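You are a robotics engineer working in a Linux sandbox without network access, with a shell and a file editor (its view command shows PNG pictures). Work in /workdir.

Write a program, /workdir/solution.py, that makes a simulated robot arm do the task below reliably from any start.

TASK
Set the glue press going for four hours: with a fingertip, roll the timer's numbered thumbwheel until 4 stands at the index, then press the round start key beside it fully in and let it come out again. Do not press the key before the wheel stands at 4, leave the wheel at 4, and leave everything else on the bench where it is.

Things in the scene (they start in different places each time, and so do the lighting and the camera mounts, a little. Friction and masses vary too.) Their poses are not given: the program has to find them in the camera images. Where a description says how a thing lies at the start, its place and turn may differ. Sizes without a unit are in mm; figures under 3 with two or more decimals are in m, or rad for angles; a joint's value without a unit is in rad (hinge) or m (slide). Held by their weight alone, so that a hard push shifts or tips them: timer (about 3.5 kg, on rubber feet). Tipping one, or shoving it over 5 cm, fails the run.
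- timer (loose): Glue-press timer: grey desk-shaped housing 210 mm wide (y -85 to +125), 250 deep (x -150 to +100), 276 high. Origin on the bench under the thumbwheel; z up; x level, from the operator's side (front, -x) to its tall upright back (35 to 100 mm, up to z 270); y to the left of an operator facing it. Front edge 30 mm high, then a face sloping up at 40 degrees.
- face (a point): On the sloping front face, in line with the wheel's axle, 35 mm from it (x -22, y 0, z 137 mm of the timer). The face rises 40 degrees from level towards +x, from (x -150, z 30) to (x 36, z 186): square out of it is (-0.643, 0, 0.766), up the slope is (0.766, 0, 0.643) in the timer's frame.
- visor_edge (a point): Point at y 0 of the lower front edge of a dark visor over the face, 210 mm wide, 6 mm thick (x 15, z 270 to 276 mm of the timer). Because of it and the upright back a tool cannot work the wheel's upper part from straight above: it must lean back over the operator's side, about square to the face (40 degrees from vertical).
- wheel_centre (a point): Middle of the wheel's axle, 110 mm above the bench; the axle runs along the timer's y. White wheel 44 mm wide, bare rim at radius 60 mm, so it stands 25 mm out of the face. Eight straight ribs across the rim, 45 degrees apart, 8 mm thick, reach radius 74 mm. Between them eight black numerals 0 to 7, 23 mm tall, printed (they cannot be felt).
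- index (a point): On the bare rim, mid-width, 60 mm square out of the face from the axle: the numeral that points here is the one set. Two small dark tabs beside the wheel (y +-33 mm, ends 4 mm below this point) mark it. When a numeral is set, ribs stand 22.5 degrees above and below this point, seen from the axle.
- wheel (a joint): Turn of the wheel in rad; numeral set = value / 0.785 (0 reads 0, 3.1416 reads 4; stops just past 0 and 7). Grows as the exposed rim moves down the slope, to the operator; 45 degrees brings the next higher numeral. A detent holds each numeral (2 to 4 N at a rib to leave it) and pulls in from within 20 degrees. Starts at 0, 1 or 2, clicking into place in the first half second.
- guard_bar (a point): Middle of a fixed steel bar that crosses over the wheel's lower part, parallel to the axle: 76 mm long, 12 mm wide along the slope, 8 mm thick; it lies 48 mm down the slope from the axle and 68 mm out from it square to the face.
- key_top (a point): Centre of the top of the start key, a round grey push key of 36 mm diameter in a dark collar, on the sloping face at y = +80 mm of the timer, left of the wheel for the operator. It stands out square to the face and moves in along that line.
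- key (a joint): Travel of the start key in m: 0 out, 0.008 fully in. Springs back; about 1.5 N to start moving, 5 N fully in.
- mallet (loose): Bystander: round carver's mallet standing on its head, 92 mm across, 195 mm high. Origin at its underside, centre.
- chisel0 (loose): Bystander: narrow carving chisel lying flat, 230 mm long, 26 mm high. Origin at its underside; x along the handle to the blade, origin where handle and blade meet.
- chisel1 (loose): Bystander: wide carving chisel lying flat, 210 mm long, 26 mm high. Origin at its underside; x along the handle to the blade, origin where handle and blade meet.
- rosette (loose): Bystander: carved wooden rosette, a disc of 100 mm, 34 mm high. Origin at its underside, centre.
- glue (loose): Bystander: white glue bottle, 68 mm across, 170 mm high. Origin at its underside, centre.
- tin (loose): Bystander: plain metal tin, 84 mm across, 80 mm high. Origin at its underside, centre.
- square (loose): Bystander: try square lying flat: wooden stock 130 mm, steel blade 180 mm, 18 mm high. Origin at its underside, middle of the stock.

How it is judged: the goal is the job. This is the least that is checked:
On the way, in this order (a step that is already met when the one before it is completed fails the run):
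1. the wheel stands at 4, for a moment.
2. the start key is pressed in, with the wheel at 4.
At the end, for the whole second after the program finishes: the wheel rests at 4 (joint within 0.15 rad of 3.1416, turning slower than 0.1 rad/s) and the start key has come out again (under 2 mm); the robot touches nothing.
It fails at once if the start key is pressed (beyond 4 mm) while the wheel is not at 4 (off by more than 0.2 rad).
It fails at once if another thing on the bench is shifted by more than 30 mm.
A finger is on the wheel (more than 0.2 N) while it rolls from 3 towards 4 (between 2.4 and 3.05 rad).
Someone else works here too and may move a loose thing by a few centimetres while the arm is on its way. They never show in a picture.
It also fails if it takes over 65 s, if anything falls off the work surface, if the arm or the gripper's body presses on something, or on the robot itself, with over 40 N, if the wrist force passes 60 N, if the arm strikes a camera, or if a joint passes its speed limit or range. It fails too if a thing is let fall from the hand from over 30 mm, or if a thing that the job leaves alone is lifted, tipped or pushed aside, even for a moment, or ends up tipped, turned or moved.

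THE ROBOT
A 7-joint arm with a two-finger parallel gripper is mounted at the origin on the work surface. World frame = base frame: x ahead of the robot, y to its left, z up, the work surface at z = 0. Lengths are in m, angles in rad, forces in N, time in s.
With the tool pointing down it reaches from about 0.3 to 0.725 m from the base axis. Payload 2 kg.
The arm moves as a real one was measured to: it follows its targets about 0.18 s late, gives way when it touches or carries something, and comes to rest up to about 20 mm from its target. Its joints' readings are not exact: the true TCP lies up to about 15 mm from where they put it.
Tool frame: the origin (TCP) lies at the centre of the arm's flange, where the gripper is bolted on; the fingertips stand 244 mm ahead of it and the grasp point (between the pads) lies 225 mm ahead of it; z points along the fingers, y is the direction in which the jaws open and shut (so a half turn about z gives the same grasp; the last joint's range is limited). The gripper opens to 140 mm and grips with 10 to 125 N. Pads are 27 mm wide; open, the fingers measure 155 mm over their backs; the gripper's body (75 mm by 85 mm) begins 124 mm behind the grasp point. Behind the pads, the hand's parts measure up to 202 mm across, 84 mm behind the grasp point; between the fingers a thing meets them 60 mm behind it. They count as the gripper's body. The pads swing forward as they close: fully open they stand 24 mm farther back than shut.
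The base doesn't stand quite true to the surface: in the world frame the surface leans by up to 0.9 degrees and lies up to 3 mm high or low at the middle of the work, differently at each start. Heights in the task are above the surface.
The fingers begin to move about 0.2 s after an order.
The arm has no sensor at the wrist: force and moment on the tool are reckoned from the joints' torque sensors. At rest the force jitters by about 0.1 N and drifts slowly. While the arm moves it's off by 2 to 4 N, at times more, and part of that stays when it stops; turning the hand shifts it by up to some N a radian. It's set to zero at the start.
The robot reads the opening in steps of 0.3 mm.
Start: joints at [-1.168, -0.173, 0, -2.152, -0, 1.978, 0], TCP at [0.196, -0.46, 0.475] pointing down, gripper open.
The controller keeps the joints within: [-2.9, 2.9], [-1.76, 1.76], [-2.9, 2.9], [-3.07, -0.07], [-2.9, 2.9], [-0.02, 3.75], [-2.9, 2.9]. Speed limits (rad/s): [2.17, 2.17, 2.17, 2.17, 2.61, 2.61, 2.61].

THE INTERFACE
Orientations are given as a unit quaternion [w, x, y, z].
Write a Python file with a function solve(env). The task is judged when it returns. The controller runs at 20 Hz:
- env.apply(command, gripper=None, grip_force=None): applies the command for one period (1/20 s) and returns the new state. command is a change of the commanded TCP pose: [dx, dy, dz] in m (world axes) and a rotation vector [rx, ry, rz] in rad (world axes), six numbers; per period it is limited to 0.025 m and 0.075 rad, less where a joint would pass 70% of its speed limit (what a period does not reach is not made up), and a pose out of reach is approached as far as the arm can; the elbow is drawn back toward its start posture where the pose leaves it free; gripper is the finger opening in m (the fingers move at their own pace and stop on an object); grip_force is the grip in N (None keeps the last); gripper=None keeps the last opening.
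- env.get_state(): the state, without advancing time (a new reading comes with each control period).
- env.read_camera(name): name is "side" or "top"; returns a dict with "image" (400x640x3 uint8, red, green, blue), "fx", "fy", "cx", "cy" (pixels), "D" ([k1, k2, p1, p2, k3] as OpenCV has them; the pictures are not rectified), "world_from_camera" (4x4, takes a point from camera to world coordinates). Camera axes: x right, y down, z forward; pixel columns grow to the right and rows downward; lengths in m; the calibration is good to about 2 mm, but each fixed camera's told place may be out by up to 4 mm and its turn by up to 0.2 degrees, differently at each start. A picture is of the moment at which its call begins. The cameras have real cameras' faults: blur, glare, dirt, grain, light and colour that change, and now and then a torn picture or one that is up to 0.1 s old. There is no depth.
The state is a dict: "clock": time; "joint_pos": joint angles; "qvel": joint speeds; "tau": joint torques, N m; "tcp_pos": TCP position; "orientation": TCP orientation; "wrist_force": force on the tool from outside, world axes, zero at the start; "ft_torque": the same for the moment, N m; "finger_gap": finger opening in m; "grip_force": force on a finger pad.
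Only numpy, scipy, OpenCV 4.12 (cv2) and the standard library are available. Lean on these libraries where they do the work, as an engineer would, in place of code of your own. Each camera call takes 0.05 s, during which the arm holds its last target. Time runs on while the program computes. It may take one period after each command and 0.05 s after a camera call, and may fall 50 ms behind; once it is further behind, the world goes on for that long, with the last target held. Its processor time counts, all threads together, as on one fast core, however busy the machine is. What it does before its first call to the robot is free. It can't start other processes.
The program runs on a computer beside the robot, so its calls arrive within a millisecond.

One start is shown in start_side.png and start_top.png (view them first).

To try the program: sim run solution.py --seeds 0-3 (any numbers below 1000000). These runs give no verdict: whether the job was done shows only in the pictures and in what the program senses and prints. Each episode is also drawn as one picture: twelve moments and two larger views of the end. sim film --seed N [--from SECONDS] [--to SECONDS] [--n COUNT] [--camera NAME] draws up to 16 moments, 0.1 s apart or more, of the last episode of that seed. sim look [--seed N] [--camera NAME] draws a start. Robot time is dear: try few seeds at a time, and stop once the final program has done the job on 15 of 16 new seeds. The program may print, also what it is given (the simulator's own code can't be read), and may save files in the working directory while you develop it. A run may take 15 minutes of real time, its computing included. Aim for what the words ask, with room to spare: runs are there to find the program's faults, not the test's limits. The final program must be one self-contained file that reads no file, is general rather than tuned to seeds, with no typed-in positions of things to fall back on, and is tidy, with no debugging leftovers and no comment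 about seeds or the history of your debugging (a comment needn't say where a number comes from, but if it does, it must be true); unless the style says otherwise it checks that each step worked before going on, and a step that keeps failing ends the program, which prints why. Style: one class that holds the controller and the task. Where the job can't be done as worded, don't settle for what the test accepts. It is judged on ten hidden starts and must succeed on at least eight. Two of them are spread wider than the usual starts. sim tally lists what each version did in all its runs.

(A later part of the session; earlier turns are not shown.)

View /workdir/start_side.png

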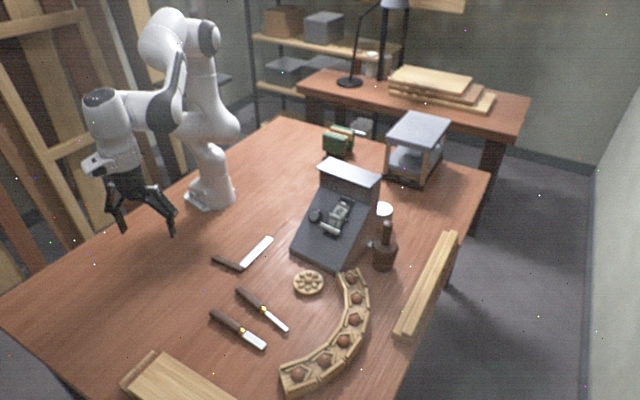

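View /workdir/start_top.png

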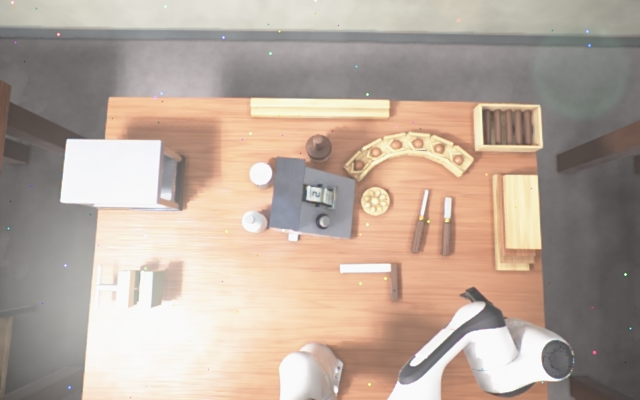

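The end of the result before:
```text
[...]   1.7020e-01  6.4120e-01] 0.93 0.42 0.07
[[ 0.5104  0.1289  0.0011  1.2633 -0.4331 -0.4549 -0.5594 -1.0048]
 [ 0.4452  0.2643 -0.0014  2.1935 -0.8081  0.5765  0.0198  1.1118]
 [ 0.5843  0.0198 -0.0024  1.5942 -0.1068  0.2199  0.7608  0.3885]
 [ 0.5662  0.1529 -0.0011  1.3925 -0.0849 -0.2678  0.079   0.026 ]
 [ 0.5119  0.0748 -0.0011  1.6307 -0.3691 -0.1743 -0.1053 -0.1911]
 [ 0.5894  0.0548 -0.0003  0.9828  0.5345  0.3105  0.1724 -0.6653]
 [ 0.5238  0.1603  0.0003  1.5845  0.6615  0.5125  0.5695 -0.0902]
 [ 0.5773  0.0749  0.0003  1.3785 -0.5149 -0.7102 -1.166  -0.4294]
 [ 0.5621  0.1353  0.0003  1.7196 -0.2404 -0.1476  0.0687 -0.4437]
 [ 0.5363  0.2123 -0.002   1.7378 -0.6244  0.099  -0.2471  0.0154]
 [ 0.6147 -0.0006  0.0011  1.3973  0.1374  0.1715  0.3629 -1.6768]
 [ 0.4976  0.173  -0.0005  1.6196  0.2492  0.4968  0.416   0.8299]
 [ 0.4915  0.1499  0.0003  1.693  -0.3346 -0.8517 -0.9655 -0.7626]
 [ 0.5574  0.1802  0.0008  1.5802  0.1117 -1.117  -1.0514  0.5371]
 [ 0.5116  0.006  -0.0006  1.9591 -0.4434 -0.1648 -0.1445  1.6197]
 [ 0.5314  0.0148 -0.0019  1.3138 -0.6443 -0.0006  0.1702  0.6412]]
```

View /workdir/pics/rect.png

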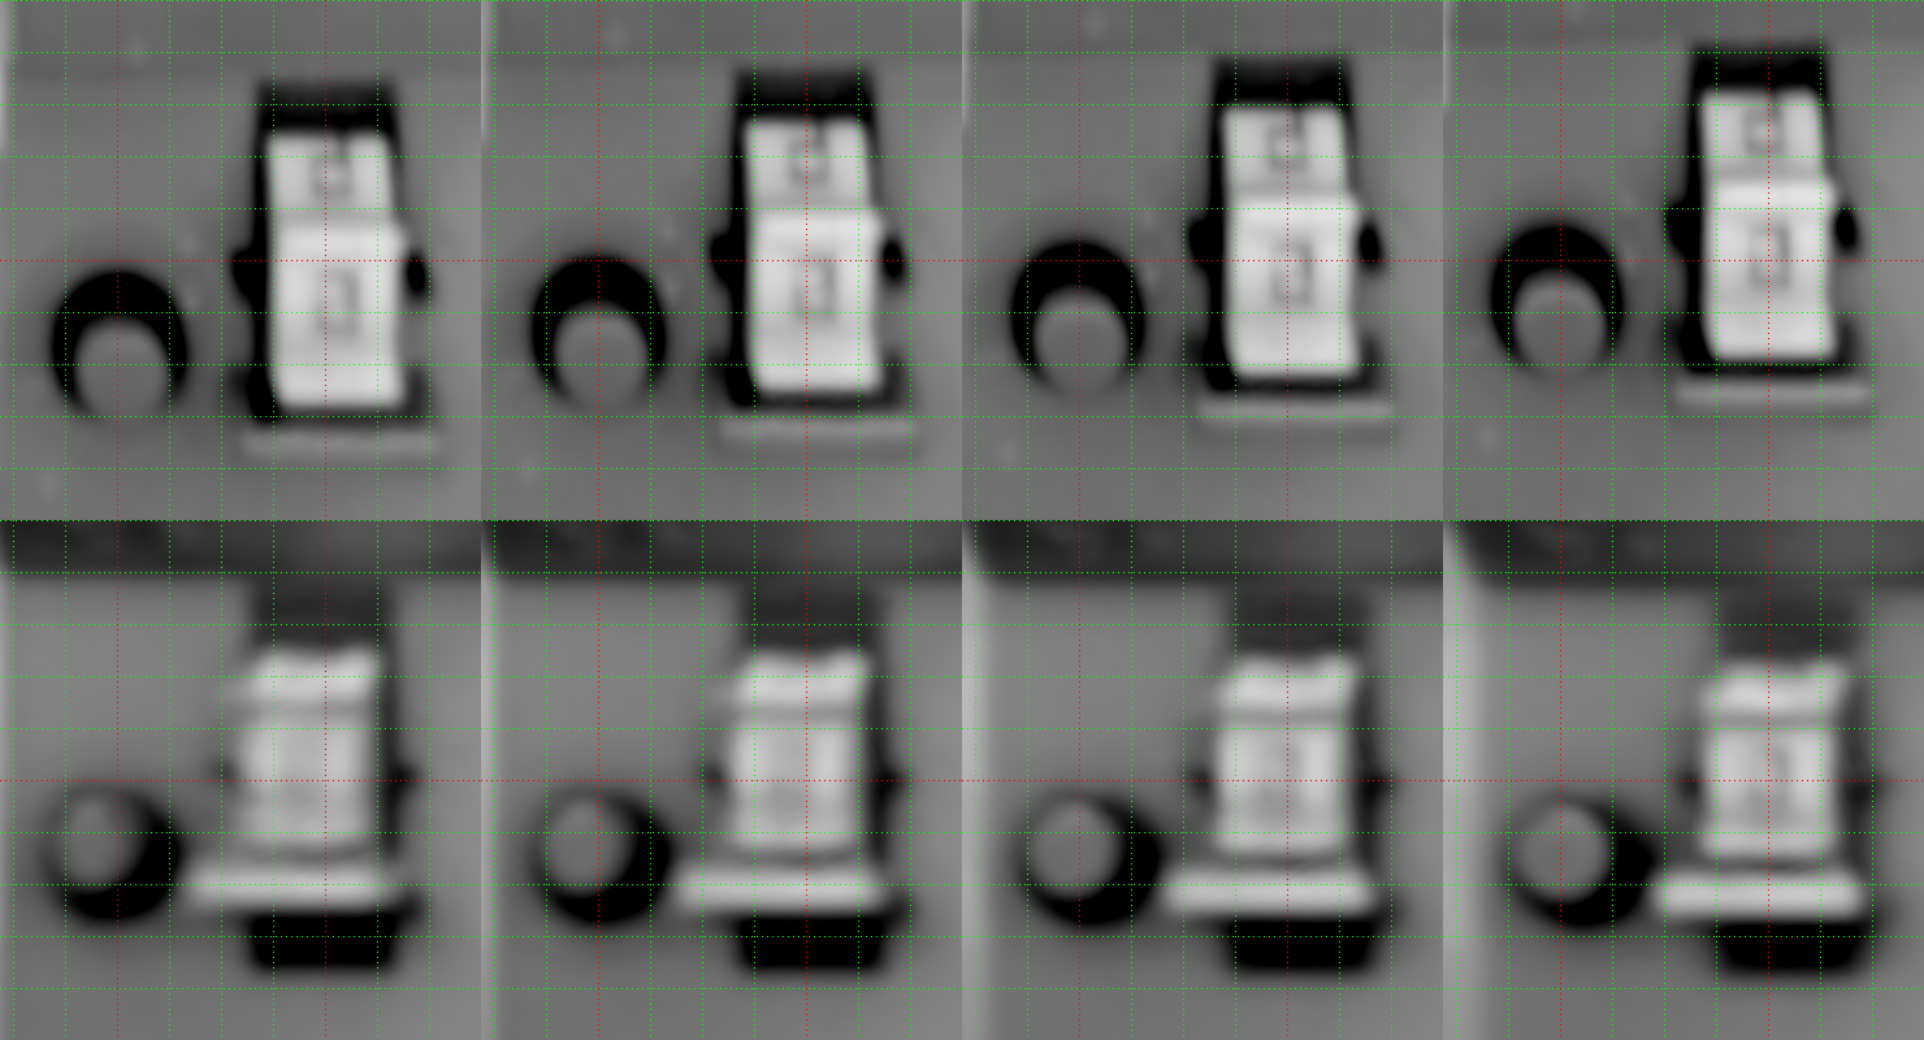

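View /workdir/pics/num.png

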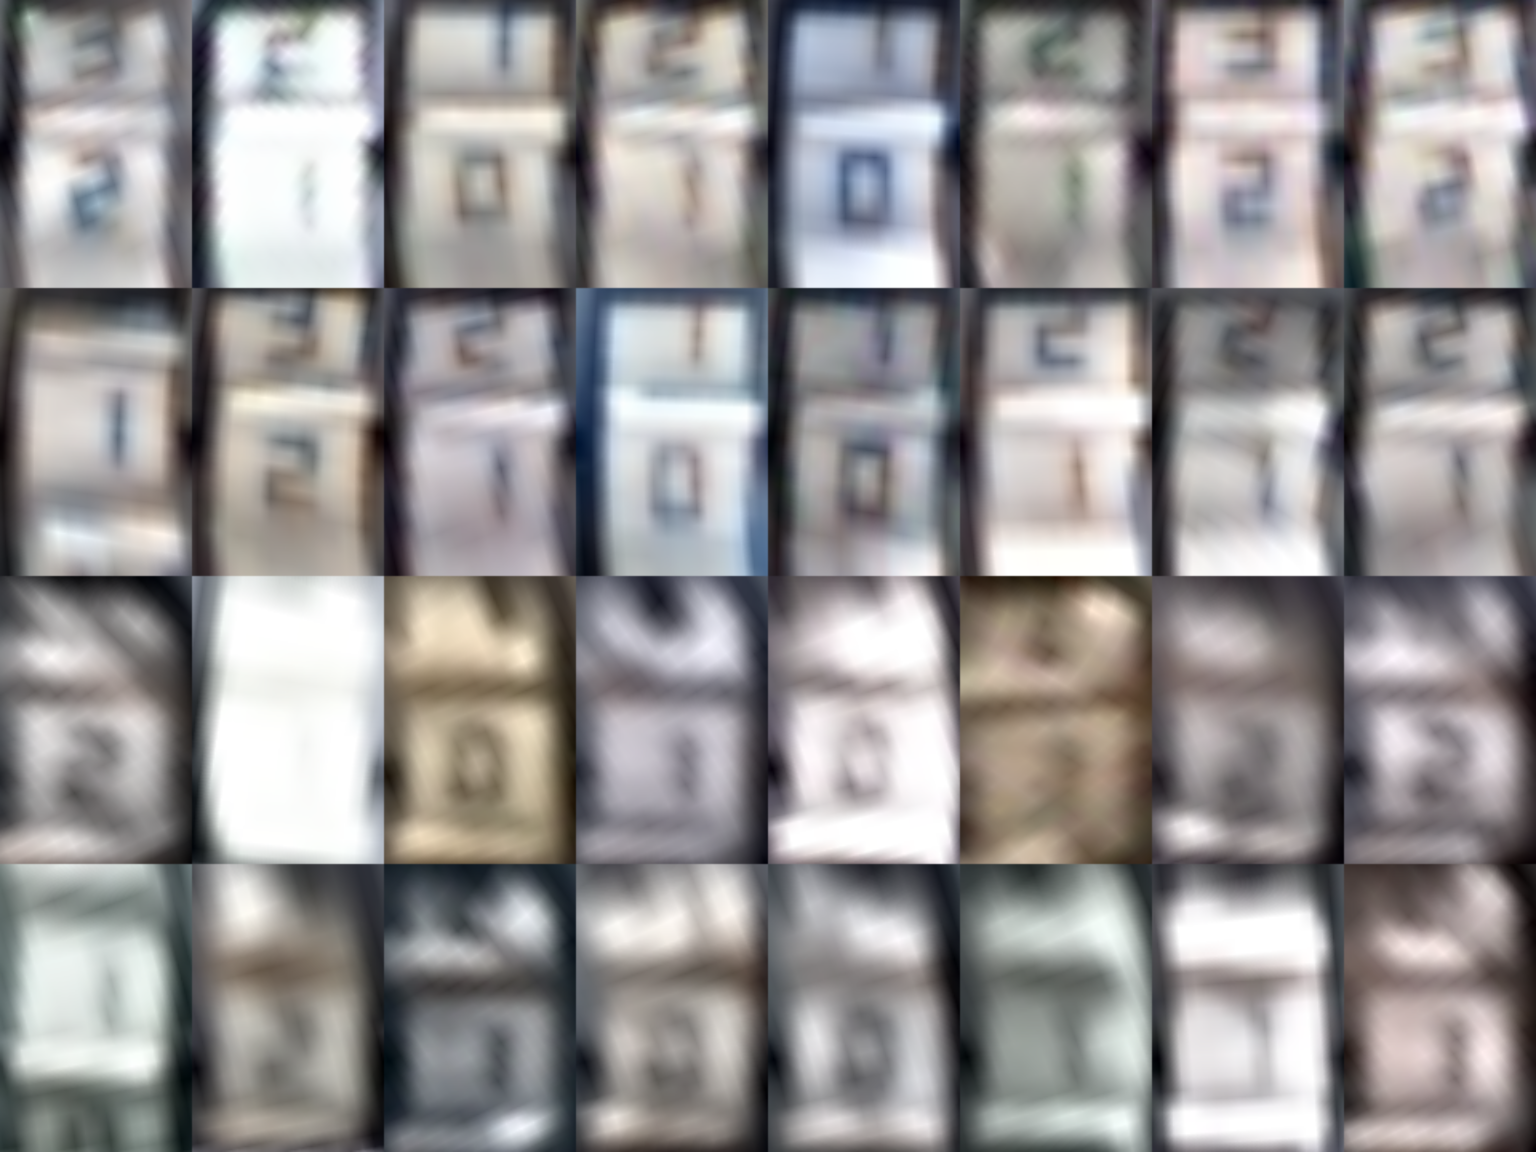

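```bash
cd /workdir; cat > dev/exp1.py <<'E'
import sys; sys.path.insert(0,'/workdir/dev')
E
sed '/^if __name__/,$d' dev/vis.py > dev/exp1.py
cat >> dev/exp1.py <<'E'
def solve(env):
    log=[];pics=[]
    def look():
        o={}
        for c in ('top','side'):
            fr=[env.read_camera(c) for i in range(3)]
            o[c]=dict(fr[0]); o[c]['image']=np.median([x['image'] for x in fr],0).astype(np.float32)
        return o
    env.apply([0]*6,gripper=0,grip_force=60)
    v=look(); x,q=refine(v,np.array(coarse(v['top'])[0][1:]))
    W=lambda p: place(x[:4],fp(p)); F=place([0,0,0,x[3]],FACE)
    Rg=Rot.from_matrix(np.stack([np.cross(-F[0],-F[2]),-F[0],-F[2]],1))
    def rot(s): return Rot.from_quat(np.roll(s['orientation'],-1))
    def tip(s): return s['tcp_pos']+rot(s).apply([0,0,.244])
    S={'s':env.get_state()}; S['p']=S['s']['tcp_pos'].copy(); S['R']=rot(S['s'])
    def send(t,R):
        p=t-R.apply([0,0,.244]); s=env.apply(np.r_[p-S['p'],(R*S['R'].inv()).as_rotvec()]); S.update(p=p,R=R,s=s)
        log.append(np.r_[s['clock'],F@(t-W([0,0,0]))*1e3,F@(tip(s)-W([0,0,0]))*1e3,F@s['wrist_force'],np.degrees(F@(rot(s)*R.inv()).as_rotvec()),s['joint_pos'],s['finger_gap']])
    def go(t,T,hold=10,stop=None):
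        t0=S['p']+S['R'].apply([0,0,.244]); R0=S['R']; rv=(Rg*R0.inv()).as_rotvec(); n=int(T*20); f0=S['s']['wrist_force']
        for i in range(1,n+1):
            u=i/n
            if stop is None: u=u*u*(3-2*u)
            send(t0+(t-t0)*u,Rot.from_rotvec(rv*u)*R0)
            if stop and np.linalg.norm(S['s']['wrist_force']-f0)>stop: break
        for i in range(hold): send(S['p']+S['R'].apply([0,0,.244]),S['R'])
    go(W([-.02,0,.17]),3,20); pics.append(look())
    go(W([.04,0,.11]),1); pics.append(look())
    go(W([-.04,0,.11]),2); pics.append(look())
    go(W([-.105,0,.11]),1)
    go(W([-.105,0,.07]),1); pics.append(look())
    go(W([-.105,0,.0]),3.5,stop=10); pics.append(look())
    go(W([-.105,0,.055]),1)
    go(W([-.02,0,.055]),4,stop=10); pics.append(look())
    go(W([-.105,0,.055]),1)
    go(W([-.105,0,.12]),1)
    pickle.dump((x,np.array(log),pics),open('/workdir/data/e1.pkl','wb'))
E
sim run dev/exp1.py --seeds 2; python3 - <<'E'
import pickle,numpy as np
x,l,p=pickle.load(open('/workdir/data/e1.pkl','rb'))
for r in l[::2]: print(' '.join('%6.1f'%a for a in r[:13]))
print(l[100,13:])
E
```

```text
seed 2: ran (25.85 s, 0.35 s of it while the program computed)
  peaks (forces smoothed over 0.04 s; joint_speed as a share of its limit): {'wrist_N': 11.61, 'joint_speed': 0.17}
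seed 2 drawn, picture: /workdir/pics/film_17_2.png
1 run
   0.8 -433.4  256.3  521.3 -433.8  256.5  521.6   -0.0   -0.6   -0.2   -0.0    0.0   -0.0
   0.8 -430.8  254.6  519.0 -433.8  256.5  521.6   -0.1   -0.6   -0.2   -0.1    0.3   -0.4
   0.9 -425.6  251.4  514.7 -433.8  256.5  521.4    0.0   -0.3    0.1   -0.4    0.7   -1.1
   1.1 -418.2  246.8  508.3 -433.2  255.7  520.1   -0.4   -0.6    1.6   -0.6    1.3   -2.0
   1.1 -408.6  240.9  500.2 -431.0  251.9  516.4   -1.0    0.5    1.0   -0.9    1.9   -2.9
   1.2 -397.1  233.8  490.5 -426.1  245.1  509.6   -0.7   -0.7    0.3   -1.1    2.2   -3.6
   1.4 -383.9  225.6  479.2 -417.7  237.2  500.5   -1.0    0.0    0.6   -1.3    2.4   -4.1
   1.4 -369.1  216.4  466.6 -406.2  228.7  490.2   -1.4   -0.4    0.8   -1.4    2.6   -4.6
   1.6 -352.9  206.4  452.9 -392.1  219.6  478.8   -1.7   -0.0    0.5   -1.5    2.8   -4.9
   1.6 -335.6  195.6  438.1 -376.2  209.8  466.2   -0.5    0.2    0.5   -1.6    3.0   -5.2
   1.8 -317.2  184.2  422.5 -359.0  199.2  452.2   -2.8   -0.4    1.0   -1.8    3.2   -5.5
   1.9 -298.0  172.3  406.2 -340.7  188.0  437.1   -0.9    0.5    0.1   -1.8    3.3   -5.7
   1.9 -278.1  160.0  389.3 -321.6  176.2  421.0   -1.0    0.3   -1.1   -1.9    3.4   -5.9
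   2.0 -257.8  147.4  372.1 -301.9  163.9  404.2   -1.5    0.0    1.0   -1.9    3.5   -6.0
   2.1 -237.2  134.6  354.6 -281.6  151.4  386.8   -0.2    0.3    0.9   -2.0    3.6   -6.1
   2.2 -216.5  121.8  337.0 -260.9  138.6  369.1   -0.4    1.0    0.6   -2.0    3.7   -6.1
   2.4 -196.0  109.1  319.5 -239.6  126.2  351.3   -0.5   -0.5    0.3   -2.0    3.8   -6.1
   2.5 -175.6   96.5  302.3 -217.7  114.4  333.9   -0.0   -0.3   -0.4   -2.1    3.9   -6.0
   2.5 -155.8   84.2  285.4 -195.4  103.3  316.9    0.0    0.8    0.1   -2.2    4.0   -5.9
   2.6 -136.6   72.3  269.1 -173.5   93.0  299.8    0.7    0.1    0.3   -2.2    4.0   -5.7
   2.8 -118.2   60.9  253.4 -152.7   84.8  281.4    1.6   -0.0   -0.6   -2.0    3.8   -5.6
   2.9 -100.8   50.1  238.7 -133.2   77.5  263.4   -0.1    1.0   -0.3   -1.6    3.5   -5.5
   3.0  -84.7   40.1  224.9 -115.1   69.0  247.4   -0.2   -0.3   -0.7   -1.3    3.3   -5.2
   3.0  -69.9   30.9  212.4  -98.5   59.3  233.2   -0.4    0.2    0.4   -1.2    3.1   -5.0
   3.1  -56.6   22.7  201.1  -83.2   49.8  220.0    0.4   -1.0    1.3   -1.0    2.9   -4.6
   3.2  -45.1   15.6  191.4  -69.3   40.9  207.8   -0.3   -0.6    0.3   -0.8    2.7   -4.2
   3.4  -35.6    9.7  183.2  -57.0   33.0  196.9   -0.1   -1.4    0.1   -0.6    2.4   -3.8
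   3.5  -28.1    5.0  176.9  -46.5   26.1  187.5    1.2   -0.3   -1.0   -0.3    2.1   -3.3
   3.5  -23.0    1.9  172.5  -37.9   20.3  179.8    0.7   -0.2   -0.1   -0.1    1.8   -2.7
   3.6  -20.3    0.2  170.3  -31.5   15.7  173.9   -0.3    0.1   -0.6    0.2    1.4   -2.2
   3.8  -20.0   -0.0  170.0  -27.3   12.5  169.9    0.9    1.2    0.7    0.5    1.0   -1.6
   3.9  -20.0   -0.0  170.0  -25.3   10.5  167.8    1.4   -0.2    0.5    0.7    0.8   -1.3
   4.0  -20.0   -0.0  170.0  -24.8    9.6  167.2    0.5    0.0    0.7    0.7    0.8   -1.1
   4.0  -20.0   -0.0  170.0  -24.6    9.3  167.4   -0.2   -1.2    0.8    0.7    0.8   -1.1
   4.2  -20.0   -0.0  170.0  -24.7    9.0  167.7   -0.1   -0.7    1.3    0.6    0.8   -1.0
   4.2  -20.0   -0.0  170.0  -24.7    8.9  167.8    0.6   -0.4    1.4    0.6    0.8   -1.0
   4.3  -20.0   -0.0  170.0  -24.7    8.9  167.8    0.7   -0.7    1.4    0.6    0.8   -1.0
   4.5  -20.0   -0.0  170.0  -24.7    8.9  167.8    1.2   -1.0    1.3    0.6    0.8   -1.0
   4.5  -20.0   -0.0  170.0  -24.6    8.9  167.8    1.4   -0.9    1.5    0.6    0.8   -1.0
   4.7  -20.0   -0.0  170.0  -24.6    8.9  167.8    1.4   -1.1    1.5    0.6    0.8   -1.0
   5.0  -19.6   -0.0  169.6  -24.6    8.9  167.8    1.5   -1.2    1.3    0.6    0.8   -1.0
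   5.2  -16.4   -0.0  166.4  -24.5    8.9  167.8    1.1   -1.3    1.7    0.6    0.8   -1.0
   5.2  -10.6    0.0  160.6  -23.1    8.8  167.0   -0.5    0.2    0.9    0.6    0.7   -0.9
   5.3   -3.1    0.0  153.1  -19.2    7.9  164.5   -0.1    1.9    1.4    0.6    0.6   -0.7
   5.5    5.5   -0.0  144.5  -12.8    6.3  159.8   -1.4    0.2   -0.2    0.6    0.5   -0.2
   5.5   14.5    0.0  135.5   -4.6    4.4  153.1   -0.3   -0.2    1.4    0.6    0.3    0.5
   5.7   23.1   -0.0  126.9    4.3    3.0  144.7    0.0   -0.4    0.4    0.6    0.2    1.0
   5.8   30.6   -0.0  119.4   13.3    2.5  135.4   -0.6    0.9   -0.2    0.6    0.2    1.2
   5.8   36.4    0.0  113.6   21.9    2.5  126.4    0.4   -0.4   -0.3    0.7    0.3    1.3
   6.0   39.6    0.0  110.4   29.2    2.8  118.8    0.1   -1.0   -1.0    0.7    0.3    1.4
   6.0   40.0    0.0  110.0   34.4    3.2  113.4    0.6    0.8   -0.3    0.8    0.4    1.4
   6.2   40.0    0.0  110.0   36.9    3.5  110.7    0.5   -0.6   -0.1    0.8    0.4    1.4
   6.2   40.0    0.0  110.0   37.4    3.6  110.1   -0.1   -1.1    0.4    0.8    0.4    1.4
   6.3   40.0    0.0  110.0   37.1    3.4  110.4   -1.0   -1.3    0.6    0.8    0.4    1.4
   6.5   40.0    0.0  110.0   36.7    3.2  110.7   -0.4    0.1    0.4    0.7    0.4    1.3
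   6.8   39.9    0.0  110.0   36.7    3.1  110.8   -0.7   -0.4    0.3    0.7    0.4    1.3
   7.0   38.7   -0.0  110.0   36.6    3.1  110.8   -0.4   -0.1    0.2    0.7    0.4    1.3
   7.0   36.6   -0.0  110.0   36.3    3.1  110.9   -0.3    0.1    0.7    0.7    0.4    1.3
   7.2   33.5   -0.0  110.0   35.4    3.2  111.0    0.9   -0.0    0.2    0.7    0.4    1.2
   7.2   29.7   -0.0  110.0   33.5    3.3  111.2    0.4    1.7    0.7    0.7    0.4    1.0
   7.3   25.2    0.0  110.0   30.7    3.3  111.3    1.3    0.7   -1.4    0.7    0.4    0.7
   7.5   20.1    0.0  110.0   27.0    3.2  111.4   -0.2    0.4   -0.8    0.7    0.4    0.3
   7.5   14.7   -0.0  110.0   22.8    3.1  111.4   -0.2    1.4    1.2    0.7    0.4   -0.2
   7.7    8.9    0.0  110.0   18.1    3.0  111.4   -0.7    0.4   -0.6    0.6    0.4   -0.6
   7.8    3.0    0.0  110.0   12.9    2.9  111.3    0.3   -0.7   -0.1    0.6    0.4   -0.7
   7.8   -3.0   -0.0  110.0    7.2    2.9  111.1    0.4    0.5   -0.2    0.6    0.4   -0.8
   8.0   -8.9   -0.0  110.0    1.5    2.9  110.9   -0.1    0.6    1.4    0.6    0.3   -0.8
   8.1  -14.7    0.0  110.0   -4.3    2.9  110.5    1.9   -0.3   -0.4    0.7    0.3   -0.8
   8.2  -20.1   -0.0  110.0   -9.9    2.8  110.2   -0.6    0.2    0.7    0.7    0.3   -0.8
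   8.2  -25.2   -0.0  110.0  -15.2    2.8  109.8    0.8    0.6    0.0    0.7    0.3   -0.8
   8.3  -29.7   -0.0  110.0  -20.2    2.7  109.5    0.4    0.2    0.3    0.7    0.3   -0.8
   8.4  -33.5    0.0  110.0  -24.8    2.7  109.2    0.2   -1.6   -0.3    0.7    0.3   -0.8
   8.6  -36.6   -0.0  110.0  -29.1    2.6  109.1   -1.1    0.7   -0.0    0.7    0.3   -0.8
   8.7  -38.7   -0.0  110.0  -32.7    2.6  109.1   -0.1   -0.6    1.3    0.7    0.3   -0.8
   8.8  -39.9   -0.0  110.0  -35.6    2.5  109.1   -1.1   -0.9   -0.4    0.7    0.3   -0.8
   8.8  -40.0   -0.0  110.0  -37.5    2.5  109.1    0.8   -0.6    0.9    0.7    0.3   -0.8
   8.9  -40.0   -0.0  110.0  -38.4    2.5  109.0   -0.1   -1.2   -0.8    0.7    0.2   -0.8
   9.1  -40.0   -0.0  110.0  -38.5    2.5  109.0    0.3   -1.2   -0.3    0.7    0.2   -0.8
   9.2  -40.0   -0.0  110.0  -38.5    2.5  109.0    0.1   -1.0   -0.3    0.7    0.2   -0.8
   9.2  -40.0   -0.0  110.0  -38.5    2.5  109.0   -0.0   -1.0   -0.4    0.7    0.2   -0.8
   9.7  -40.5   -0.0  110.0  -38.5    2.5  109.0    0.2   -0.6    0.4    0.7    0.2   -0.8
   9.8  -43.9    0.0  110.0  -38.5    2.5  109.0    0.4   -0.5    0.4    0.7    0.2   -0.8
   9.8  -50.2   -0.0  110.0  -39.2    2.3  109.1    0.1   -0.1   -0.3    0.7    0.3   -0.8
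   9.9  -58.3   -0.0  110.0  -42.1    2.2  109.4    1.0    0.0   -0.3    0.6    0.3   -0.7
  10.1  -67.6   -0.0  110.0  -48.0    2.3  109.6    0.9   -0.4   -0.3    0.6    0.2   -0.7
  10.2  -77.4   -0.0  110.0  -56.5    2.3  109.8   -0.6    1.2    0.3    0.5    0.2   -0.7
  10.2  -86.7   -0.0  110.0  -66.4    2.4  109.9   -0.9    0.6    0.3    0.5    0.1   -0.8
  10.3  -94.8   -0.0  110.0  -76.7    2.6  109.7   -0.3    0.3   -0.2    0.5    0.1   -0.8
  10.4 -101.1   -0.0  110.0  -86.3    3.1  109.2   -0.0    0.2   -0.2    0.5    0.0   -0.9
  10.6 -104.5   -0.0  110.0  -94.4    3.6  108.7   -0.6   -0.2    0.7    0.4   -0.0   -0.9
  10.7 -105.0   -0.0  110.0 -100.2    4.0  108.2    0.9   -0.9   -0.3    0.5   -0.1   -1.0
  10.8 -105.0   -0.0  110.0 -103.2    4.4  107.9   -1.1   -0.8    0.2    0.5   -0.1   -1.0
  10.8 -105.0   -0.0  110.0 -103.8    4.4  107.9   -0.8   -0.1    0.8    0.5   -0.1   -1.0
  10.9 -105.0   -0.0  110.0 -103.8    4.4  107.9   -0.9   -0.7    0.5    0.5   -0.1   -1.0
  11.1 -105.0   -0.0  110.0 -103.8    4.4  107.9   -1.1   -0.6    0.6    0.5   -0.1   -1.0
  11.2 -105.0   -0.0  109.7 -103.9    4.4  107.9   -0.7   -0.7    0.6    0.5   -0.1   -1.0
  11.2 -105.0   -0.0  107.6 -103.9    4.3  107.9   -0.5   -0.4    1.0    0.5   -0.1   -1.0
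  11.3 -105.0   -0.0  103.7 -103.7    4.1  107.7   -0.7   -0.4    1.1    0.4   -0.1   -1.0
  11.4 -105.0   -0.0   98.7 -103.5    3.6  106.6   -0.7    0.9    1.4    0.4   -0.0   -0.9
  11.6 -105.0   -0.0   93.0 -103.5    3.0  103.8   -0.2    0.8    0.8    0.5    0.1   -0.8
  11.7 -105.0   -0.0   87.0 -104.2    2.8   99.2   -0.8   -0.7    1.0    0.6    0.3   -0.7
  11.8 -105.0   -0.0   81.3 -105.1    2.9   93.5    0.9   -1.3    0.9    0.7    0.4   -0.7
  11.8 -105.0   -0.0   76.2 -105.7    3.0   87.3   -0.1   -0.5   -0.1    0.8    0.5   -0.7
  11.9 -105.0   -0.0   72.4 -106.1    3.2   81.4    0.6   -0.6    0.4    0.8    0.4   -0.8
  12.1 -105.0   -0.0   70.3 -106.4    3.3   76.6   -0.6   -0.8   -0.4    0.9    0.4   -0.8
  12.2 -105.0   -0.0   70.0 -106.7    3.4   73.0    0.6    0.3   -0.9    0.9    0.4   -0.8
  12.2 -105.0   -0.0   70.0 -106.7    3.5   71.1   -0.1   -0.2   -0.3    1.0    0.4   -0.8
  12.3 -105.0   -0.0   70.0 -106.7    3.5   70.7   -0.1   -1.0    0.6    1.0    0.4   -0.8
  12.4 -105.0   -0.0   70.0 -106.7    3.4   70.7   -0.0   -0.8    0.7    1.0    0.4   -0.7
  12.6 -105.0   -0.0   70.0 -106.7    3.3   70.6   -0.4   -0.8    0.6    0.9    0.4   -0.7
  12.9 -105.0   -0.0   69.0 -106.3    3.2   70.3   -0.4   -0.1    1.3    0.9    0.4   -0.7
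  13.1 -105.0   -0.0   67.0 -106.3    3.1   70.3   -0.4   -0.4    0.9    0.9    0.5   -0.7
  13.2 -105.0   -0.0   65.0 -106.1    2.9   69.6   -0.4    0.4    1.8    0.9    0.5   -0.7
  13.2 -105.0   -0.0   63.0 -105.8    2.9   68.1    0.3    0.4    1.2    0.9    0.5   -0.7
  13.3 -105.0   -0.0   61.0 -105.6    3.0   66.1   -0.7   -0.6    0.6    0.9    0.5   -0.7
  13.4 -105.0   -0.0   59.0 -105.7    3.1   63.9   -0.5    1.0    0.9    0.9    0.5   -0.7
  13.6 -105.0   -0.0   57.0 -105.8    3.2   61.8    0.3    0.8    0.4    0.9    0.5   -0.7
  13.7 -105.0   -0.0   55.0 -105.9    3.2   59.7    0.7   -1.7   -0.9    0.9    0.5   -0.7
  13.8 -105.0   -0.0   53.0 -105.9    3.1   57.8   -0.4   -0.6   -0.6    0.9    0.5   -0.7
  13.8 -105.0    0.0   51.0 -106.0    3.1   55.8   -0.8   -1.4    0.6    0.9    0.4   -0.7
  13.9 -105.0    0.0   49.0 -106.0    3.1   53.9   -0.0   -0.3    0.0    0.9    0.4   -0.7
  14.1 -105.0    0.0   47.0 -106.0    3.1   52.0   -0.2   -0.1   -0.8    0.9    0.4   -0.7
  14.2 -105.0   -0.0   45.0 -106.0    3.1   50.1    0.6   -1.2    0.5    0.9    0.4   -0.7
  14.2 -105.0   -0.0   43.0 -106.0    3.0   48.1   -0.3   -0.8    0.2    0.9    0.4   -0.7
  14.3 -105.0   -0.0   41.0 -106.0    3.0   46.2   -0.2    0.1    0.3    0.9    0.4   -0.7
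  14.4 -105.0   -0.0   39.0 -106.1    3.0   44.3   -0.2    0.0    0.2    0.9    0.4   -0.7
  14.6 -105.0   -0.0   37.0 -106.1    3.0   42.3    0.3    0.1    0.2    0.9    0.4   -0.7
  14.7 -105.0   -0.0   35.0 -106.1    3.0   40.4    0.4   -1.2    0.3    0.9    0.4   -0.7
  14.8 -105.0   -0.0   33.0 -106.2    3.0   38.5    0.6    1.4    8.0    0.8    0.3   -0.7
  14.8 -105.0    0.0   31.0 -106.2    2.9   38.5    0.6    2.8    4.5    0.8    0.3   -0.7
  14.9 -105.0    0.0   29.0 -106.2    2.9   38.5    0.5    2.8    6.0    0.8    0.3   -0.7
  15.1 -105.0    0.0   27.0 -106.1    3.0   38.4    0.7    3.3    7.1    0.8    0.3   -0.7
  15.2 -105.0    0.0   25.0 -106.1    3.0   38.4    0.6    4.2    8.8    0.8    0.3   -0.6
  15.2 -105.0   -0.0   24.0 -106.1    3.0   38.3    0.6    4.3   10.2    0.8    0.3   -0.6
  15.3 -105.0   -0.0   24.0 -106.1    3.0   38.3    1.0    4.4   10.3    0.8    0.2   -0.6
  15.4 -105.0   -0.0   24.0 -106.1    3.0   38.3    1.4    4.2   10.7    0.8    0.2   -0.6
  15.6 -105.0   -0.0   24.0 -106.1    3.0   38.3    1.6    4.3   10.7    0.8    0.2   -0.6
  15.7 -105.0   -0.0   24.0 -106.1    3.0   38.3    1.6    4.3   10.6    0.8    0.2   -0.6
  16.1 -105.0    0.0   24.2 -106.1    3.0   38.3    1.7    4.4   10.6    0.8    0.2   -0.6
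  16.1 -105.0   -0.0   25.9 -106.1    3.0   38.3    1.7    4.3   10.4    0.8    0.2   -0.6
  16.2 -105.0   -0.0   28.8 -106.2    3.0   38.3    1.8    3.8    9.6    0.8    0.2   -0.6
  16.4 -105.0   -0.0   32.7 -106.2    2.9   38.4    2.2    3.5    8.3    0.8    0.2   -0.6
  16.4 -105.0   -0.0   37.2 -106.3    2.9   38.5    2.7    3.1    6.4    0.7    0.2   -0.6
  16.6 -105.0    0.0   41.8 -106.3    2.9   38.5    2.7    2.3    4.4    0.7    0.2   -0.7
  16.6 -105.0    0.0   46.3 -106.4    2.8   38.6    1.3    0.2    0.6    0.7    0.2   -0.7
  16.8 -105.0   -0.0   50.2 -107.0    2.6   39.2   -0.9    0.1    0.4    0.7    0.2   -0.7
  16.9 -105.0    0.0   53.1 -108.4    2.0   40.6   -0.4    0.1   -0.1    0.5    0.2   -0.9
  16.9 -105.0   -0.0   54.8 -109.6    0.8   43.0   -0.6   -0.3    0.7    0.3    0.2   -1.0
  17.1 -105.0   -0.0   55.0 -110.1   -0.6   45.6   -0.5    0.3    0.1   -0.0    0.3   -1.0
  17.1 -105.0   -0.0   55.0 -110.0   -1.6   47.4   -0.6    1.1   -0.5   -0.2    0.3   -1.0
  17.2 -105.0   -0.0   55.0 -109.7   -2.0   48.1   -0.5    0.3   -0.4   -0.3    0.3   -1.0
  17.4 -105.0   -0.0   55.0 -109.7   -2.0   48.2   -0.2    0.6   -0.6   -0.3    0.3   -1.0
  17.4 -105.0   -0.0   55.0 -109.7   -2.0   48.2   -0.6    0.4   -0.9   -0.3    0.3   -1.0
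  17.6 -103.9    0.0   55.0 -109.7   -2.0   48.2   -0.7    0.4   -0.9   -0.3    0.3   -1.0
  17.6 -101.8   -0.0   55.0 -109.7   -2.0   48.2   -0.7    0.1   -0.8   -0.3    0.3   -1.0
  17.8  -99.7   -0.0   55.0 -109.4   -2.1   48.3   -0.6    0.1   -1.2   -0.3    0.3   -0.9
  17.9  -97.6    0.0   55.0 -108.3   -2.3   48.4   -0.5    0.1    0.5   -0.3    0.3   -0.8
  17.9  -95.4   -0.0   55.0 -106.6   -2.6   48.6   -0.8    0.3    0.2   -0.3    0.3   -0.6
  18.1  -93.3    0.0   55.0 -104.6   -3.0   48.9   -0.1   -0.5    0.5   -0.4    0.3   -0.4
  18.1  -91.2   -0.0   55.0 -102.7   -3.3   49.2    0.4   -0.4   -0.0   -0.4    0.3   -0.2
  18.2  -89.1   -0.0   55.0 -100.8   -3.5   49.4    1.4   -0.0    0.6   -0.4    0.3   -0.0
  18.4  -86.9    0.0   55.0  -98.9   -3.6   49.7    0.7    0.1   -0.1   -0.4    0.3    0.2
  18.4  -84.8   -0.0   55.0  -97.1   -3.7   49.9    0.0    0.7    0.8   -0.4    0.3    0.4
  18.6  -82.7    0.0   55.0  -95.3   -3.7   50.1   -0.8    0.5   -1.2   -0.4    0.2    0.5
  18.6  -80.6   -0.0   55.0  -93.4   -3.8   50.1   -0.9   -0.6    0.7   -0.4    0.2    0.7
  18.8  -78.4    0.0   55.0  -91.5   -3.9   50.1   -0.1    0.6   -0.8   -0.4    0.3    0.9
  18.9  -76.3    0.0   55.0  -89.4   -3.9   50.1    0.6   -0.6   -0.3   -0.3    0.3    0.9
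  18.9  -74.2   -0.0   55.0  -87.2   -4.0   50.1    0.2    0.4   -0.5   -0.3    0.3    1.0
  19.1  -72.1    0.0   55.0  -85.1   -4.1   50.1   -1.0    0.5    0.0   -0.3    0.3    1.0
  19.1  -69.9   -0.0   55.0  -83.0   -4.2   50.1    0.5    0.1   -0.7   -0.3    0.3    1.0
  19.2  -67.8    0.0   55.0  -80.9   -4.2   50.2    0.3   -0.1    0.4   -0.3    0.3    1.0
  19.4  -65.7    0.0   55.0  -78.9   -4.3   50.2   -0.3   -0.8    0.2   -0.3    0.3    1.0
  19.4  -63.6   -0.0   55.0  -76.8   -4.3   50.2   -0.1   -0.7   -1.1   -0.3    0.3    1.0
  19.6  -61.4    0.0   55.0  -74.7   -4.3   50.2   -0.7    1.1   -0.1   -0.3    0.4    1.0
  19.6  -59.3   -0.0   55.0  -72.7   -4.4   50.2    0.2    0.8    0.0   -0.3    0.4    1.0
  19.8  -57.2    0.0   55.0  -70.6   -4.4   50.3   -0.6   -1.2   -0.0   -0.2    0.4    1.0
  19.9  -55.1    0.0   55.0  -68.5   -4.4   50.3   -0.7    0.6   -0.1   -0.2    0.4    1.0
  19.9  -52.9   -0.0   55.0  -67.6   -4.3   50.2   -3.7   -1.0   -2.0   -0.2    0.4    0.9
  20.1  -50.8    0.0   55.0  -67.7   -4.3   50.2   -4.2   -0.6   -1.8   -0.2    0.4    0.8
  20.1  -48.7   -0.0   55.0  -67.5   -4.3   50.2   -5.1   -0.1   -1.3   -0.2    0.4    0.8
  20.2  -46.6    0.0   55.0  -67.4   -4.3   50.2   -6.2    0.3   -1.6   -0.2    0.4    0.7
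  20.4  -44.4    0.0   55.0  -67.3   -4.3   50.2   -7.7    0.6   -1.2   -0.2    0.4    0.6
  20.4  -42.3   -0.0   55.0  -67.2   -4.3   50.1   -8.7    0.6   -0.9   -0.2    0.4    0.5
  20.6  -40.2    0.0   55.0  -67.1   -4.2   50.1   -9.7   -0.4   -1.3   -0.2    0.5    0.4
  20.6  -38.1   -0.0   55.0  -67.0   -4.2   50.1  -10.0   -0.1   -1.4   -0.2    0.6    0.3
  20.8  -35.9    0.0   55.0  -67.0   -4.2   50.2  -10.9    0.4   -1.0   -0.2    0.7    0.3
  20.9  -35.9    0.0   55.0  -67.0   -4.2   50.2  -11.7    0.4   -0.8   -0.2    0.9    0.3
  20.9  -35.9    0.0   55.0  -67.1   -4.2   50.2  -11.2    0.6   -1.0   -0.1    1.0    0.3
  21.1  -35.9    0.0   55.0  -67.1   -4.2   50.2  -10.7    0.5   -1.4   -0.1    1.0    0.3
  21.1  -35.9    0.0   55.0  -67.1   -4.2   50.2  -10.7    0.4   -1.2   -0.1    1.0    0.3
  21.2  -35.9    0.0   55.0  -67.1   -4.2   50.2  -10.6    0.7   -1.2   -0.1    1.1    0.3
  21.6  -37.9   -0.0   55.0  -67.2   -4.3   50.3  -10.5    0.5   -1.3   -0.1    1.1    0.3
  21.8  -43.1    0.0   55.0  -67.3   -4.2   50.3   -9.3    0.3   -1.6   -0.2    1.1    0.3
  21.9  -50.9    0.0   55.0  -67.5   -4.2   50.4   -7.9   -0.7   -2.5   -0.2    1.1    0.3
  21.9  -60.2   -0.0   55.0  -67.8   -4.2   50.5   -5.2   -2.6   -3.4   -0.2    1.1    0.3
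  22.1  -70.5    0.0   55.0  -68.3   -4.2   50.8   -1.5   -0.8   -0.4   -0.2    1.1    0.2
  22.1  -80.7    0.0   55.0  -70.0   -3.8   51.8    1.7    1.3    0.0   -0.2    1.1   -0.0
  22.2  -90.1   -0.0   55.0  -75.3   -3.4   53.4    0.6    0.6    0.8   -0.3    1.1   -0.4
  22.4  -97.8   -0.0   55.0  -83.4   -2.8   54.4    0.5    0.1    0.2   -0.4    1.2   -0.5
  22.4 -103.1    0.0   55.0  -92.7   -2.1   54.5   -0.3    0.3    1.1   -0.4    1.2   -0.6
  22.6 -105.0   -0.0   55.0 -101.3   -1.0   54.0   -1.0   -0.9    0.4   -0.3    1.1   -0.7
  22.6 -105.0   -0.0   55.0 -107.2   -0.0   53.2    0.3    1.0    0.1   -0.2    1.0   -0.8
  22.8 -105.0   -0.0   55.0 -109.5    0.6   52.6   -0.0   -0.4    1.6   -0.1    1.0   -0.9
  22.9 -105.0   -0.0   55.0 -109.6    0.7   52.5    0.4    0.1    0.8   -0.1    1.0   -0.9
  22.9 -105.0   -0.0   55.0 -109.6    0.7   52.5    0.7   -0.2    0.9   -0.1    1.0   -0.9
  23.1 -105.0   -0.0   55.0 -109.6    0.7   52.5    1.2    0.4    1.3   -0.1    1.0   -0.9
  23.1 -105.0    0.0   56.8 -109.6    0.7   52.5    1.1    0.5    1.5   -0.1    1.0   -0.9
  23.2 -105.0   -0.0   61.8 -109.7    0.7   52.5    1.3    0.6    1.2   -0.1    1.0   -0.9
  23.4 -105.0   -0.0   69.0 -110.1    0.5   53.0    1.1    0.8    0.1   -0.2    1.0   -1.0
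  23.4 -105.0   -0.0   77.9 -110.3    0.0   55.2   -0.5    0.3    0.5   -0.2    0.8   -1.1
  23.6 -105.0   -0.0   87.5 -109.6   -1.3   60.6    0.5    0.3   -0.7   -0.4    0.4   -1.2
  23.6 -105.0    0.0   97.1 -109.1   -2.3   69.1   -0.6   -0.4   -0.3   -0.4    0.2   -1.1
  23.8 -105.0    0.0  106.0 -108.8   -3.0   79.5    0.4    0.7   -0.2   -0.6    0.0   -0.8
  23.9 -105.0   -0.0  113.2 -108.5   -3.5   90.1    0.6   -1.3    0.8   -0.7   -0.1   -0.6
  23.9 -105.0   -0.0  118.2 -108.2   -3.7   99.5    1.2   -1.0    0.2   -0.8   -0.1   -0.3
  24.1 -105.0   -0.0  120.0 -107.9   -3.8  106.8    0.5   -0.0    1.2   -0.9   -0.2   -0.2
  24.1 -105.0   -0.0  120.0 -107.7   -4.0  111.2   -0.0   -1.1    0.4   -0.9   -0.2   -0.0
  24.2 -105.0   -0.0  120.0 -107.6   -4.0  112.7    0.6   -1.2    0.1   -1.0   -0.2    0.0
  24.4 -105.0   -0.0  120.0 -107.6   -3.8  112.7    0.1   -0.9    0.5   -0.9   -0.2    0.0
  24.4 -105.0   -0.0  120.0 -107.6   -3.7  112.7    0.1   -1.0    0.1   -0.9   -0.2    0.0
  24.6 -105.0   -0.0  120.0 -107.6   -3.7  112.7    0.1   -1.1    0.3   -0.9   -0.2    0.0
[-3.21137548e-01  5.22523671e-04  1.54172272e-01 -2.14429992e+00
  7.76024358e-01  1.99655177e+00 -4.05862145e-01  0.00000000e+00]
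```

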